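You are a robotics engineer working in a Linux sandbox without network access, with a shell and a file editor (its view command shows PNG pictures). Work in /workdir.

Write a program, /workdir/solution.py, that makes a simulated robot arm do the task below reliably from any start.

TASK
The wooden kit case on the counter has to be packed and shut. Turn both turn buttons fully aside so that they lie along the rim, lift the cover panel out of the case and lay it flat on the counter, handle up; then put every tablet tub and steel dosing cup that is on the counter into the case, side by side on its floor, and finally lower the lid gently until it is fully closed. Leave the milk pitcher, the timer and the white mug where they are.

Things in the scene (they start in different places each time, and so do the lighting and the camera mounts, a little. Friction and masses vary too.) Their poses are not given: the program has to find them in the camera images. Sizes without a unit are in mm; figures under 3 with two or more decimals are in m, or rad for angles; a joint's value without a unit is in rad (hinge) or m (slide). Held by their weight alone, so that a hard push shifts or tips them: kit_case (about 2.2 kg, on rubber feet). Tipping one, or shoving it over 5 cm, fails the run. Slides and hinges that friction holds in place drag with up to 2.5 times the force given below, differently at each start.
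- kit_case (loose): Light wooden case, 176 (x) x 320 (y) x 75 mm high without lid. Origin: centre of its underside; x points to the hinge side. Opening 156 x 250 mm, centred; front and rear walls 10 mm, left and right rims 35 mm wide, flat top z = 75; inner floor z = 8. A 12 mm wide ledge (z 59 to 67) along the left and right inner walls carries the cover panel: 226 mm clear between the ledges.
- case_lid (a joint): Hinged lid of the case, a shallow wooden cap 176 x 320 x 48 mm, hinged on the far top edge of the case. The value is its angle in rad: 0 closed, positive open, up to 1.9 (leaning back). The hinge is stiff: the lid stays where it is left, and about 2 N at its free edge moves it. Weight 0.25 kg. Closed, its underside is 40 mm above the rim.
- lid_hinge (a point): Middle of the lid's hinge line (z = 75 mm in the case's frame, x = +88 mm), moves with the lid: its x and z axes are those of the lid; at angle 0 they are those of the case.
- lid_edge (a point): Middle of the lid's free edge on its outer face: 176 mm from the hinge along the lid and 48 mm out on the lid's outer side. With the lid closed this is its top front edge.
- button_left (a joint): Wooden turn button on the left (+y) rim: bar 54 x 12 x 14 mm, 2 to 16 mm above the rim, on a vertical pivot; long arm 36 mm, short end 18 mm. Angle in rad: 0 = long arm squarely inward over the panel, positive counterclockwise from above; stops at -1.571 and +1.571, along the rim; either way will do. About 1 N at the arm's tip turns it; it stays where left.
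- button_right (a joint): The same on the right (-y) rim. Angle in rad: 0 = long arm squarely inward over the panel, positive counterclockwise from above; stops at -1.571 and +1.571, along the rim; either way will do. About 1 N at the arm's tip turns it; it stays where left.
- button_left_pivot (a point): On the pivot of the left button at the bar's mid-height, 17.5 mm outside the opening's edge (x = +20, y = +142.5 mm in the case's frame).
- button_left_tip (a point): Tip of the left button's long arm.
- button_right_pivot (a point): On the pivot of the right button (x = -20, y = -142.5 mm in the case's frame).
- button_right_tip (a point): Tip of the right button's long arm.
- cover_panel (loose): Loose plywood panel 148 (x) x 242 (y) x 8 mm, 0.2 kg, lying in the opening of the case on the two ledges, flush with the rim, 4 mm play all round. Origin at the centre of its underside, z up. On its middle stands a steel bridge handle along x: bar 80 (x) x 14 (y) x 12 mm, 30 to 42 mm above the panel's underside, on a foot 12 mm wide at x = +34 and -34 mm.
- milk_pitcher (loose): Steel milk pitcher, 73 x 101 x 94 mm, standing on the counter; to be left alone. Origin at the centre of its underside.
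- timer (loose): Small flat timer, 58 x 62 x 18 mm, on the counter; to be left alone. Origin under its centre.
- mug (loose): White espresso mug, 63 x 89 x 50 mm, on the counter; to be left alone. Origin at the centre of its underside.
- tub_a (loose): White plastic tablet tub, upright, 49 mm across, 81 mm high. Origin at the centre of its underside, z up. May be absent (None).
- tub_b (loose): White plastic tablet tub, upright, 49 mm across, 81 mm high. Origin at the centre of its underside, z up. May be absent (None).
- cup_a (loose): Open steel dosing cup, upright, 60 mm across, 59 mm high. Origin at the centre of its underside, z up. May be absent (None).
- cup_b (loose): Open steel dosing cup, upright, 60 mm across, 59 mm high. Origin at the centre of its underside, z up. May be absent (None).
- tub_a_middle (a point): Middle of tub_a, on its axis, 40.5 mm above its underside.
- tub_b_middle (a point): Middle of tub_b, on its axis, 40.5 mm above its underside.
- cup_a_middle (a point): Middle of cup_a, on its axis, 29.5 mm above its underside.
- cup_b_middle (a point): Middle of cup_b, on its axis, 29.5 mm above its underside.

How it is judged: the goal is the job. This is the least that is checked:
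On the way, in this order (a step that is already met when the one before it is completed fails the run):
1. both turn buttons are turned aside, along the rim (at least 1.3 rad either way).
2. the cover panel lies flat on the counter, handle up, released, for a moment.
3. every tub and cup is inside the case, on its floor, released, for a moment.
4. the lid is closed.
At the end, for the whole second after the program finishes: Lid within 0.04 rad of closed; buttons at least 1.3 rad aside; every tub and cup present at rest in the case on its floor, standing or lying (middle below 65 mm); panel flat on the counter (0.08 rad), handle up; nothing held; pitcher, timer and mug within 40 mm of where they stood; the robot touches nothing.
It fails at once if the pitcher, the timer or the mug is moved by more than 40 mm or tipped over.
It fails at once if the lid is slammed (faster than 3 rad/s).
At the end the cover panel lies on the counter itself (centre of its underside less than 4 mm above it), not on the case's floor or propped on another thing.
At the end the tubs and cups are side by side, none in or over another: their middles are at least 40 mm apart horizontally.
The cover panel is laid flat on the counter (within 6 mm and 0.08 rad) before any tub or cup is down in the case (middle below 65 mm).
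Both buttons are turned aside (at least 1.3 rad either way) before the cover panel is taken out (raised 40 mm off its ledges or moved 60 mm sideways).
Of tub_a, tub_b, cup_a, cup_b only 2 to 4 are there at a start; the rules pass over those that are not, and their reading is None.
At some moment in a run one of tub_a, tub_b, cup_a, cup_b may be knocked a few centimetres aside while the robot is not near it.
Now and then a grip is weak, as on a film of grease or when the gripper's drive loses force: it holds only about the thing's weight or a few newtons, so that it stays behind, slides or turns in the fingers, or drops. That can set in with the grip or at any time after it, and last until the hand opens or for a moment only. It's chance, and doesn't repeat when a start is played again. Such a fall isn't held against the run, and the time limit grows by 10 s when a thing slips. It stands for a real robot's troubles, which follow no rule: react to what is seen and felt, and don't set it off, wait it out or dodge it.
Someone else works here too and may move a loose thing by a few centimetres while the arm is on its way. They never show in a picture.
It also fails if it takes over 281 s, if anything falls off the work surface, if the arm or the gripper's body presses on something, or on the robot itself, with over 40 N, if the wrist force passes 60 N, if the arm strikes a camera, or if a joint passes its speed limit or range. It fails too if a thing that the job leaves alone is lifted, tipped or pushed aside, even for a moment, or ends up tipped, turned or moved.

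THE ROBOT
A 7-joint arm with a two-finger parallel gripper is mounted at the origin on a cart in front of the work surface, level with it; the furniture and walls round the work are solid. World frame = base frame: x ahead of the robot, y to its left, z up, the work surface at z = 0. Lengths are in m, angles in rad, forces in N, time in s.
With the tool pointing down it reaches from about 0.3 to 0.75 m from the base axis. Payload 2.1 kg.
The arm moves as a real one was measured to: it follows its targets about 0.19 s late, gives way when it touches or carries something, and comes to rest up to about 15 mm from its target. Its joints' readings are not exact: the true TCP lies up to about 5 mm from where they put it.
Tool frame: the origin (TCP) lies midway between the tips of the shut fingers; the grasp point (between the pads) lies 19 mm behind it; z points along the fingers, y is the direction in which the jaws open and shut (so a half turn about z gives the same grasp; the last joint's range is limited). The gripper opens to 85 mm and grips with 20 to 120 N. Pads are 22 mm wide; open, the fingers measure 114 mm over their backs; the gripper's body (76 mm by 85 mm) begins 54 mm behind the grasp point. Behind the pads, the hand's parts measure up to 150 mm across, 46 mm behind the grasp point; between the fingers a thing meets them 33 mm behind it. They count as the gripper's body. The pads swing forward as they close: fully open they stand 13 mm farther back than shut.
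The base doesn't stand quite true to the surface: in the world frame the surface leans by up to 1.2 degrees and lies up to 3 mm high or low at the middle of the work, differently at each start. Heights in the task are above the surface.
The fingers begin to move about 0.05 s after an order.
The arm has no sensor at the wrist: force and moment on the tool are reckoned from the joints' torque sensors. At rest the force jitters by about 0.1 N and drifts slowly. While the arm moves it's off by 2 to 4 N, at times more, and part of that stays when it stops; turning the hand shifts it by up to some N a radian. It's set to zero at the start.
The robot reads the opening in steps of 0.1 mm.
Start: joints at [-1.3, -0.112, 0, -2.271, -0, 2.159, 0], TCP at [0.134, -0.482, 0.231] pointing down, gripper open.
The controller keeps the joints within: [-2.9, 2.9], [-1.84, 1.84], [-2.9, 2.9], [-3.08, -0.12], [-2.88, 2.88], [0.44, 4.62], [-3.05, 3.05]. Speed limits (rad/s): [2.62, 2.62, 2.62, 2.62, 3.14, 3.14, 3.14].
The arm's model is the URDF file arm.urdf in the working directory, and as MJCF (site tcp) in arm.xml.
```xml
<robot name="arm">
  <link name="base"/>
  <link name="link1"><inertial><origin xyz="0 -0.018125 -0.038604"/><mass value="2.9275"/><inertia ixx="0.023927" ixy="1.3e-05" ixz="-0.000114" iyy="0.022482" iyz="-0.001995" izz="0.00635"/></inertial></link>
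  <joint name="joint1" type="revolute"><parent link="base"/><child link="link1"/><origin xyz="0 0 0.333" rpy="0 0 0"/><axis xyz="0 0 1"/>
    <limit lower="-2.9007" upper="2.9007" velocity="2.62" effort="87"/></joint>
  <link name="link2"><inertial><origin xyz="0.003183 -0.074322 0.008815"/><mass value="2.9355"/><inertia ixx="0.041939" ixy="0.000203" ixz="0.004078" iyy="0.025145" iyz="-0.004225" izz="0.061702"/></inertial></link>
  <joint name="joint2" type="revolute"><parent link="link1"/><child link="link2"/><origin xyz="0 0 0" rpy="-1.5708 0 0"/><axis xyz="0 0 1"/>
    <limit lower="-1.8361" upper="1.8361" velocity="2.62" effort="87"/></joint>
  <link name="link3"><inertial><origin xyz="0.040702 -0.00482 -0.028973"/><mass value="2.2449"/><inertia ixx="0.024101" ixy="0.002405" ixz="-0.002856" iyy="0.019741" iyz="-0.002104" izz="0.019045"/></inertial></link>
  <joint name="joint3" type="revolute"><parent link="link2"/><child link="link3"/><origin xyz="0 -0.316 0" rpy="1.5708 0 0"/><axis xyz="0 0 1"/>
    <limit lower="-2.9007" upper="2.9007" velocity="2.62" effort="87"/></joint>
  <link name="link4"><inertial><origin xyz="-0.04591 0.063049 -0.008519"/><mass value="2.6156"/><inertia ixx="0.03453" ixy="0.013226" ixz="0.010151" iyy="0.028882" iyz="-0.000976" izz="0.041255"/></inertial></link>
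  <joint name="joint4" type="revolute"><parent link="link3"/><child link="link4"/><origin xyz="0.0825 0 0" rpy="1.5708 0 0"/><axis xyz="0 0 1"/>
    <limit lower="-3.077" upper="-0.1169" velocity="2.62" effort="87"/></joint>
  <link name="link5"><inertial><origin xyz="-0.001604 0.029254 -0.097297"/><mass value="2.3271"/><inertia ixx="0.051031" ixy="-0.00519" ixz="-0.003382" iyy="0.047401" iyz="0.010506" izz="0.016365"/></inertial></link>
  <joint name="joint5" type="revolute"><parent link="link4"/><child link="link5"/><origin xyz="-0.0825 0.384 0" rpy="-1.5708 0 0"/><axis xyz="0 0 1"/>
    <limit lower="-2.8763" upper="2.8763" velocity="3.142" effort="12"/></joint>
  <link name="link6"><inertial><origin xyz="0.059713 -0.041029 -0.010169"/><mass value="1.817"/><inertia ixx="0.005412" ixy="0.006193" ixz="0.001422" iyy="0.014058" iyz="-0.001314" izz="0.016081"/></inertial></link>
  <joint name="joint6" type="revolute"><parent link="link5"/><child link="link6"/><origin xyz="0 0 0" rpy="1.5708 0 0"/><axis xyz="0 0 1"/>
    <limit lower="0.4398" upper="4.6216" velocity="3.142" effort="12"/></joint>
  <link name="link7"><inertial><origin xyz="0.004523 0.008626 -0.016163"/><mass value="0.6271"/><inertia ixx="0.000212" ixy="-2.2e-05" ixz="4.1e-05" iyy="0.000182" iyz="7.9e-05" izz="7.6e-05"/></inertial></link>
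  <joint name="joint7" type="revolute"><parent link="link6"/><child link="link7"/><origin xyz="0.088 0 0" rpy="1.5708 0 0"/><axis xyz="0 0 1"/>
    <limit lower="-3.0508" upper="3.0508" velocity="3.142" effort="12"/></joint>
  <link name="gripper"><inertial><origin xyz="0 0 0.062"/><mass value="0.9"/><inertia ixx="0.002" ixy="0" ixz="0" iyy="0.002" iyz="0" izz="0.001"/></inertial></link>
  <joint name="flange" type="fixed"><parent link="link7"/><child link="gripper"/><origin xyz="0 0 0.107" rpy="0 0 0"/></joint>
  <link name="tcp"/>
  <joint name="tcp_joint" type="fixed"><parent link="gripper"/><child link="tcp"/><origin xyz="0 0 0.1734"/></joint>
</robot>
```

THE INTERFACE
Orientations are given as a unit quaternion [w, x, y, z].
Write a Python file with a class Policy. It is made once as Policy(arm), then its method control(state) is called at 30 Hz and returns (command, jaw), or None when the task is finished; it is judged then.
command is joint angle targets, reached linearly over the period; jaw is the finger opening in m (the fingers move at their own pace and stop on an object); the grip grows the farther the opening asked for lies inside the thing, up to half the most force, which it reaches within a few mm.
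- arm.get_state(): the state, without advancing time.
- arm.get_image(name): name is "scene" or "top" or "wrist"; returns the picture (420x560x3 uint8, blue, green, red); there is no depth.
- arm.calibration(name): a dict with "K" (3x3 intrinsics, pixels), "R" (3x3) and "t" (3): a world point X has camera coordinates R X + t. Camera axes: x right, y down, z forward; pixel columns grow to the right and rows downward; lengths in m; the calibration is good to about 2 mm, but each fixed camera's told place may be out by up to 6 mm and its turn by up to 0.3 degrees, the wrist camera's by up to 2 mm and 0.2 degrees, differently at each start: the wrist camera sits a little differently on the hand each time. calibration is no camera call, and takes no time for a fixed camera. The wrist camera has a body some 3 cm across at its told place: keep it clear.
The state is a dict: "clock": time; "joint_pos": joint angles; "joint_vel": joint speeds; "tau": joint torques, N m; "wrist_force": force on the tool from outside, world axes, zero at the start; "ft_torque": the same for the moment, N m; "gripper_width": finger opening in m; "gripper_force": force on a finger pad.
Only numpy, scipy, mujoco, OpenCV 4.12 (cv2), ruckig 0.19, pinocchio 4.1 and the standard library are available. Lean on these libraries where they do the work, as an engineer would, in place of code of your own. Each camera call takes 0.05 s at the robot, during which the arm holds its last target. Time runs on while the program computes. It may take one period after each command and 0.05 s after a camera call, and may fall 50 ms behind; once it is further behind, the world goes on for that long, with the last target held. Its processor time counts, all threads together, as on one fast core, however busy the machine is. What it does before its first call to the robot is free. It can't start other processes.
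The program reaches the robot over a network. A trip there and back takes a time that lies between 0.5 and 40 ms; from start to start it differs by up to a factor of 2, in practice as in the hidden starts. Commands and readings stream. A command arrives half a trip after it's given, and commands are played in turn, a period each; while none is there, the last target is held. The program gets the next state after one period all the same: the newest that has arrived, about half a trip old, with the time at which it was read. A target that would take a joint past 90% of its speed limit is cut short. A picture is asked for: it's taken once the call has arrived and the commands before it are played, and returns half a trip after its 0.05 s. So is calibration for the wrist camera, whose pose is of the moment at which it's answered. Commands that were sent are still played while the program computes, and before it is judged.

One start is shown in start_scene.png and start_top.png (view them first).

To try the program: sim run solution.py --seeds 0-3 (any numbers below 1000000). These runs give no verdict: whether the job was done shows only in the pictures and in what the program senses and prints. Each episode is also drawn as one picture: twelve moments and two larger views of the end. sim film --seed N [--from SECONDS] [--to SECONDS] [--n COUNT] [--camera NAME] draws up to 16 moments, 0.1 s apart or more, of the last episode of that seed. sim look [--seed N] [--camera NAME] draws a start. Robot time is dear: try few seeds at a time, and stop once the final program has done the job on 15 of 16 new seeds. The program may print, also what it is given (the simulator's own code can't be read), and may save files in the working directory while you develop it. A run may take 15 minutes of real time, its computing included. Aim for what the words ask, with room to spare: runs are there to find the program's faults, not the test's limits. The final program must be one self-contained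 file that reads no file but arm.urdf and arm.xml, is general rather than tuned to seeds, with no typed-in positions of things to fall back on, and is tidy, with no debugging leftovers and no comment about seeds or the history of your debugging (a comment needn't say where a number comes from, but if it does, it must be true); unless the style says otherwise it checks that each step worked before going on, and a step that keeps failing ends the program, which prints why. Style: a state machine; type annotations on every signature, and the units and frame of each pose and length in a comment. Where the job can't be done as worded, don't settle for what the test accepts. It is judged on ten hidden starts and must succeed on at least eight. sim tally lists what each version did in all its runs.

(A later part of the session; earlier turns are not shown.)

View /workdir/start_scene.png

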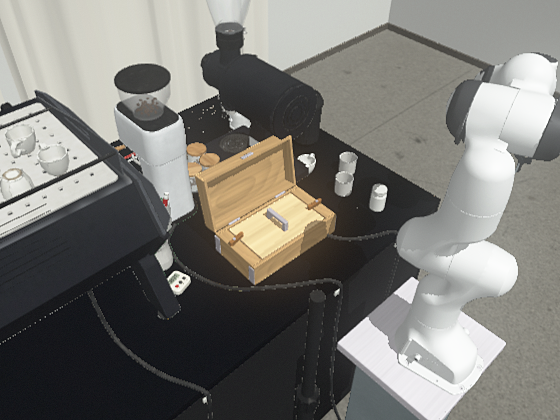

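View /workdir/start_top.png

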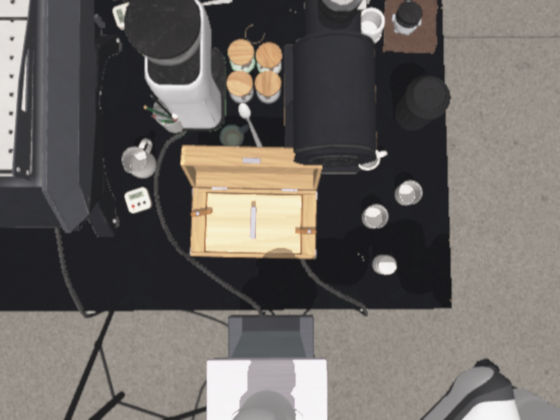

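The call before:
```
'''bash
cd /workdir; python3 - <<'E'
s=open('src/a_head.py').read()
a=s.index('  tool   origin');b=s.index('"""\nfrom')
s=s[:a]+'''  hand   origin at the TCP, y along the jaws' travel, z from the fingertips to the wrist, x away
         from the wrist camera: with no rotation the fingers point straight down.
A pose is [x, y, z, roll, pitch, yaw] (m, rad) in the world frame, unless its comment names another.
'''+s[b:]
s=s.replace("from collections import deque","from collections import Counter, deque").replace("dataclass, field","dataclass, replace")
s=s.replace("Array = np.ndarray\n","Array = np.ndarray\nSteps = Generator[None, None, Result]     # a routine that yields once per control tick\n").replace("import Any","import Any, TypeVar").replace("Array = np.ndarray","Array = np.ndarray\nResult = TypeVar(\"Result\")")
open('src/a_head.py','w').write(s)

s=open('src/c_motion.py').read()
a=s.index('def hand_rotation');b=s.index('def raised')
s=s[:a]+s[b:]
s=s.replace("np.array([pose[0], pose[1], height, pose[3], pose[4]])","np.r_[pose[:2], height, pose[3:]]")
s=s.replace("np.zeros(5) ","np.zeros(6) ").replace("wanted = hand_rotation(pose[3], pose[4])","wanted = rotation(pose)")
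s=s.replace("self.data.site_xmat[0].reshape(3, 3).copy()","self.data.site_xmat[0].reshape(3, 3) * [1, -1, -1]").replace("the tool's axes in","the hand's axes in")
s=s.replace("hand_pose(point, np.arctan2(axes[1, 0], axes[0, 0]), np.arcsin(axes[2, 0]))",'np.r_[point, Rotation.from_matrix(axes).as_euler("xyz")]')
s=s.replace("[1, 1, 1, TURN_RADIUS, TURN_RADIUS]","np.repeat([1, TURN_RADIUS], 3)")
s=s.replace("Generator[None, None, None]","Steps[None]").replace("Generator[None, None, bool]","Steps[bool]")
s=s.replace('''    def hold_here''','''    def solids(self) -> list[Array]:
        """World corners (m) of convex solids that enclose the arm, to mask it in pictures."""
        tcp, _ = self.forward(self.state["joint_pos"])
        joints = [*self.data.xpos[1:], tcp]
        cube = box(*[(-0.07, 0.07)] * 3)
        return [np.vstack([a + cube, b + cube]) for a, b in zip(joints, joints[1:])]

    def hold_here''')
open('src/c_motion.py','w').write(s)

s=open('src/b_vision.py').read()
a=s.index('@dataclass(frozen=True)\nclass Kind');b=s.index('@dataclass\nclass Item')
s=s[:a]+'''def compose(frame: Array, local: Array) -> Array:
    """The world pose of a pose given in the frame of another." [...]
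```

View /workdir/pics/w.png

```text
0 0.86 0.72s [ 0.3886  0.3822  0.      0.      0.     -0.1   ] 
    [0.66 0.3 ] cup 0.46/0.36 | [0.08 0.44] cup 0.50/0.50 | [ 0.59 -0.37] cup 0.90/0.96 | [ 0.52 -0.31] cup 0.92/1.00 | [0.58 0.34] mug 0.50/0.68 | [ 0.39 -0.29] tub 0.94/1.00 | [ 0.45 -0.38] tub 0.88/1.00 | [0.75 0.08] mug 0.57/0.65 | [ 0.06 -0.59] tub 0.00/0.00
1 0.91 0.69s [0.3761 0.3819 0.     0.     0.     0.    ] 
    [ 0.03 -0.59] mug 0.09/0.18 | [0.68 0.33] cup 0.44/0.44 | [0.08 0.45] cup 0.39/0.39 | [ 0.53 -0.3 ] cup 0.88/1.00 | [0.57 0.33] mug 0.48/0.63 | [ 0.47 -0.4 ] tub 0.92/1.00 | [0.73 0.1 ] mug 0.96/0.96 | [0.03 0.38] mug 0.60/0.60
2 0.94 0.84s [ 0.3937  0.3823  0.      0.      0.     -0.1   ] 
    [ 0.04 -0.56] mug 0.09/0.17 | [0.69 0.33] mug 0.39/0.60 | [0.08 0.44] cup 0.43/0.43 | [ 0.4 -0.3] cup 0.94/0.96 | [0.58 0.34] mug 0.52/0.68 | [ 0.51 -0.3 ] cup 0.94/1.00 | [ 0.47 -0.38] tub 0.79/1.00 | [ 0.6  -0.38] tub 0.79/1.00 | [0.74 0.08] mug 0.63/0.88 | [0.04 0.38] mug 0.47/0.75
3 0.91 0.78s [ 0.3834  0.3715  0.      0.      0.     -0.1   ] 
    [ 0.05 -0.59] mug 0.07/0.14 | [0.08 0.43] cup 0.35/0.43 | [0.65 0.32] cup 0.38/0.38 | [ 0.4  -0.31] cup 0.84/1.00 | [0.58 0.33] mug 0.54/0.60 | [0.74 0.08] mug 0.68/0.92 | [ 0.47 -0.41] tub 0.83/1.00 | [ 0.51 -0.32] tub 1.00/1.00 | [0.03 0.37] mug 0.36/0.64
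4 0.84 0.68s [ 0.3792  0.377   0.      0.      0.     -0.1   ] 
    [0.67 0.33] mug 0.49/0.54 | [0.09 0.44] mug 0.28/0.40 | [0.58 0.34] mug 0.62/0.72 | [ 0.45 -0.38] cup 0.86/0.96 | [ 0.39 -0.3 ] tub 1.00/1.00 | [ 0.57 -0.38] tub 1.00/1.00 | [ 0.04 -0.6 ] tub 0.00/0.00
5 0.89 0.90s [ 0.385   0.3781  0.      0.      0.     -0.1   ] 
    [ 0.05 -0.57] mug 0.16/0.37 | [0.08 0.44] cup 0.46/0.46 | [0.64 0.32] mug 0.63/0.76 | [ 0.39 -0.3 ] cup 0.88/1.00 | [ 0.47 -0.4 ] mug 0.78/1.00 | [0.57 0.35] mug 0.56/0.72 | [ 0.5 -0.3] tub 1.00/1.00 | [ 0.57 -0.37] tub 0.91/1.00 | [0.74 0.09] mug 0.88/0.88 | [ 0.04 -0.43] cup 0.02/0.05
6 0.89 0.83s [ 0.3864  0.3781  0.      0.      0.     -0.1   ] 
    [0.08 0.44] tub 0.25/0.25 | [0.66 0.31] cup 0.56/0.62 | [0.58 0.35] mug 0.50/0.68 | [ 0.59 -0.37] mug 0.87/1.00 | [0.74 0.09] tub 0.58/0.77 | [ 0.41 -0.32] tub 1.00/1.00 | [ 0.52 -0.3 ] tub 0.91/1.00 | [0.02 0.37] tub 0.58/0.58 | [ 0.7  -0.31] mug 0.19/0.25
7 0.87 0.87s [ 0.388   0.3817  0.      0.      0.     -0.1   ] 
    [ 0.04 -0.59] mug 0.17/0.37 | [ 0.11 -0.51] cup 0.09/0.17 | [0.08 0.44] cup 0.48/0.48 | [0.65 0.3 ] tub 0.54/0.58 | [ 0.53 -0.31] cup 0.80/1.00 | [0.57 0.33] mug 0.56/0.64 | [ 0.57 -0.39] tub 0.75/1.00 | [0.74 0.09] mug 0.84/0.84 | [ 0.03 -0.45] mug 0.02/0.06 | [0.04 0.37] mug 0.50/0.50
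8 0.93 0.92s [ 0.3817  0.373   0.      0.      0.     -0.1   ] 
    [ 0.05 -0.6 ] mug 0.17/0.37 | [0.08 0.44] cup 0.35/0.35 | [0.65 0.3 ] mug 0.53/0.72 | [ 0.11 -0.52] cup 0.09/0.17 | [ 0.39 -0.31] cup 0.80/1.00 | [0.57 0.34] mug 0.54/0.68 | [ 0.45 -0.41] tub 0.81/1.00 | [0.74 0.08] mug 0.92/0.92 | [ 0.58 -0.39] tub 0.94/1.00 | [ 0.04 -0.46] mug 0.02/0.06
9 0.87 0.90s [ 0.3913  0.3778  0.      0.      0.     -0.1   ] 
    [0.08 0.44] cup 0.37/0.37 | [0.68 0.32] cup 0.46/0.60 | [ 0.06 -0.58] mug 0.05/0.12 | [ 0.53 -0.31] cup 0.82/1.00 | [0.58 0.33] cup 0.58/0.72 | [ 0.39 -0.31] tub 1.00/1.00 | [ 0.61 -0.36] tub 0.91/1.00 | [0.74 0.09] mug 0.87/0.92 | [0.04 0.38] mug 0.64/0.64 | [0.28 0.12] tub 0.24/0.27
10 0.85 0.66s [ 0.3858  0.3807  0.      0.      0.     -0.1   ] 
    [0.65 0.33] tub 0.50/0.48 | [0.08 0.44] cup 0.48/0.48 | [0.57 0.33] mug 0.54/0.64 | [ 0.47 -0.4 ] tub 0.79/1.00 | [ 0.4 -0.3] tub 0.94/1.00 | [0.76 0.09] tub 0.38/0.33 | [0.03 0.39] mug 0.67/0.67
11 0.95 0.75s [ 0.3787  0.3738  0.      0.      0.     -0.1   ] 
    [0.65 0.3 ] tub 0.45/0.50 | [0.08 0.43] cup 0.23/0.39 | [ 0.46 -0.39] cup 0.92/1.00 | [ 0.39 -0.29] cup 0.88/0.89 | [0.56 0.34] mug 0.52/0.68 | [ 0.51 -0.29] tub 1.00/1.00 | [0.73 0.08] mug 0.76/0.92 | [ 0.68 -0.32] mug 0.28/0.28
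```

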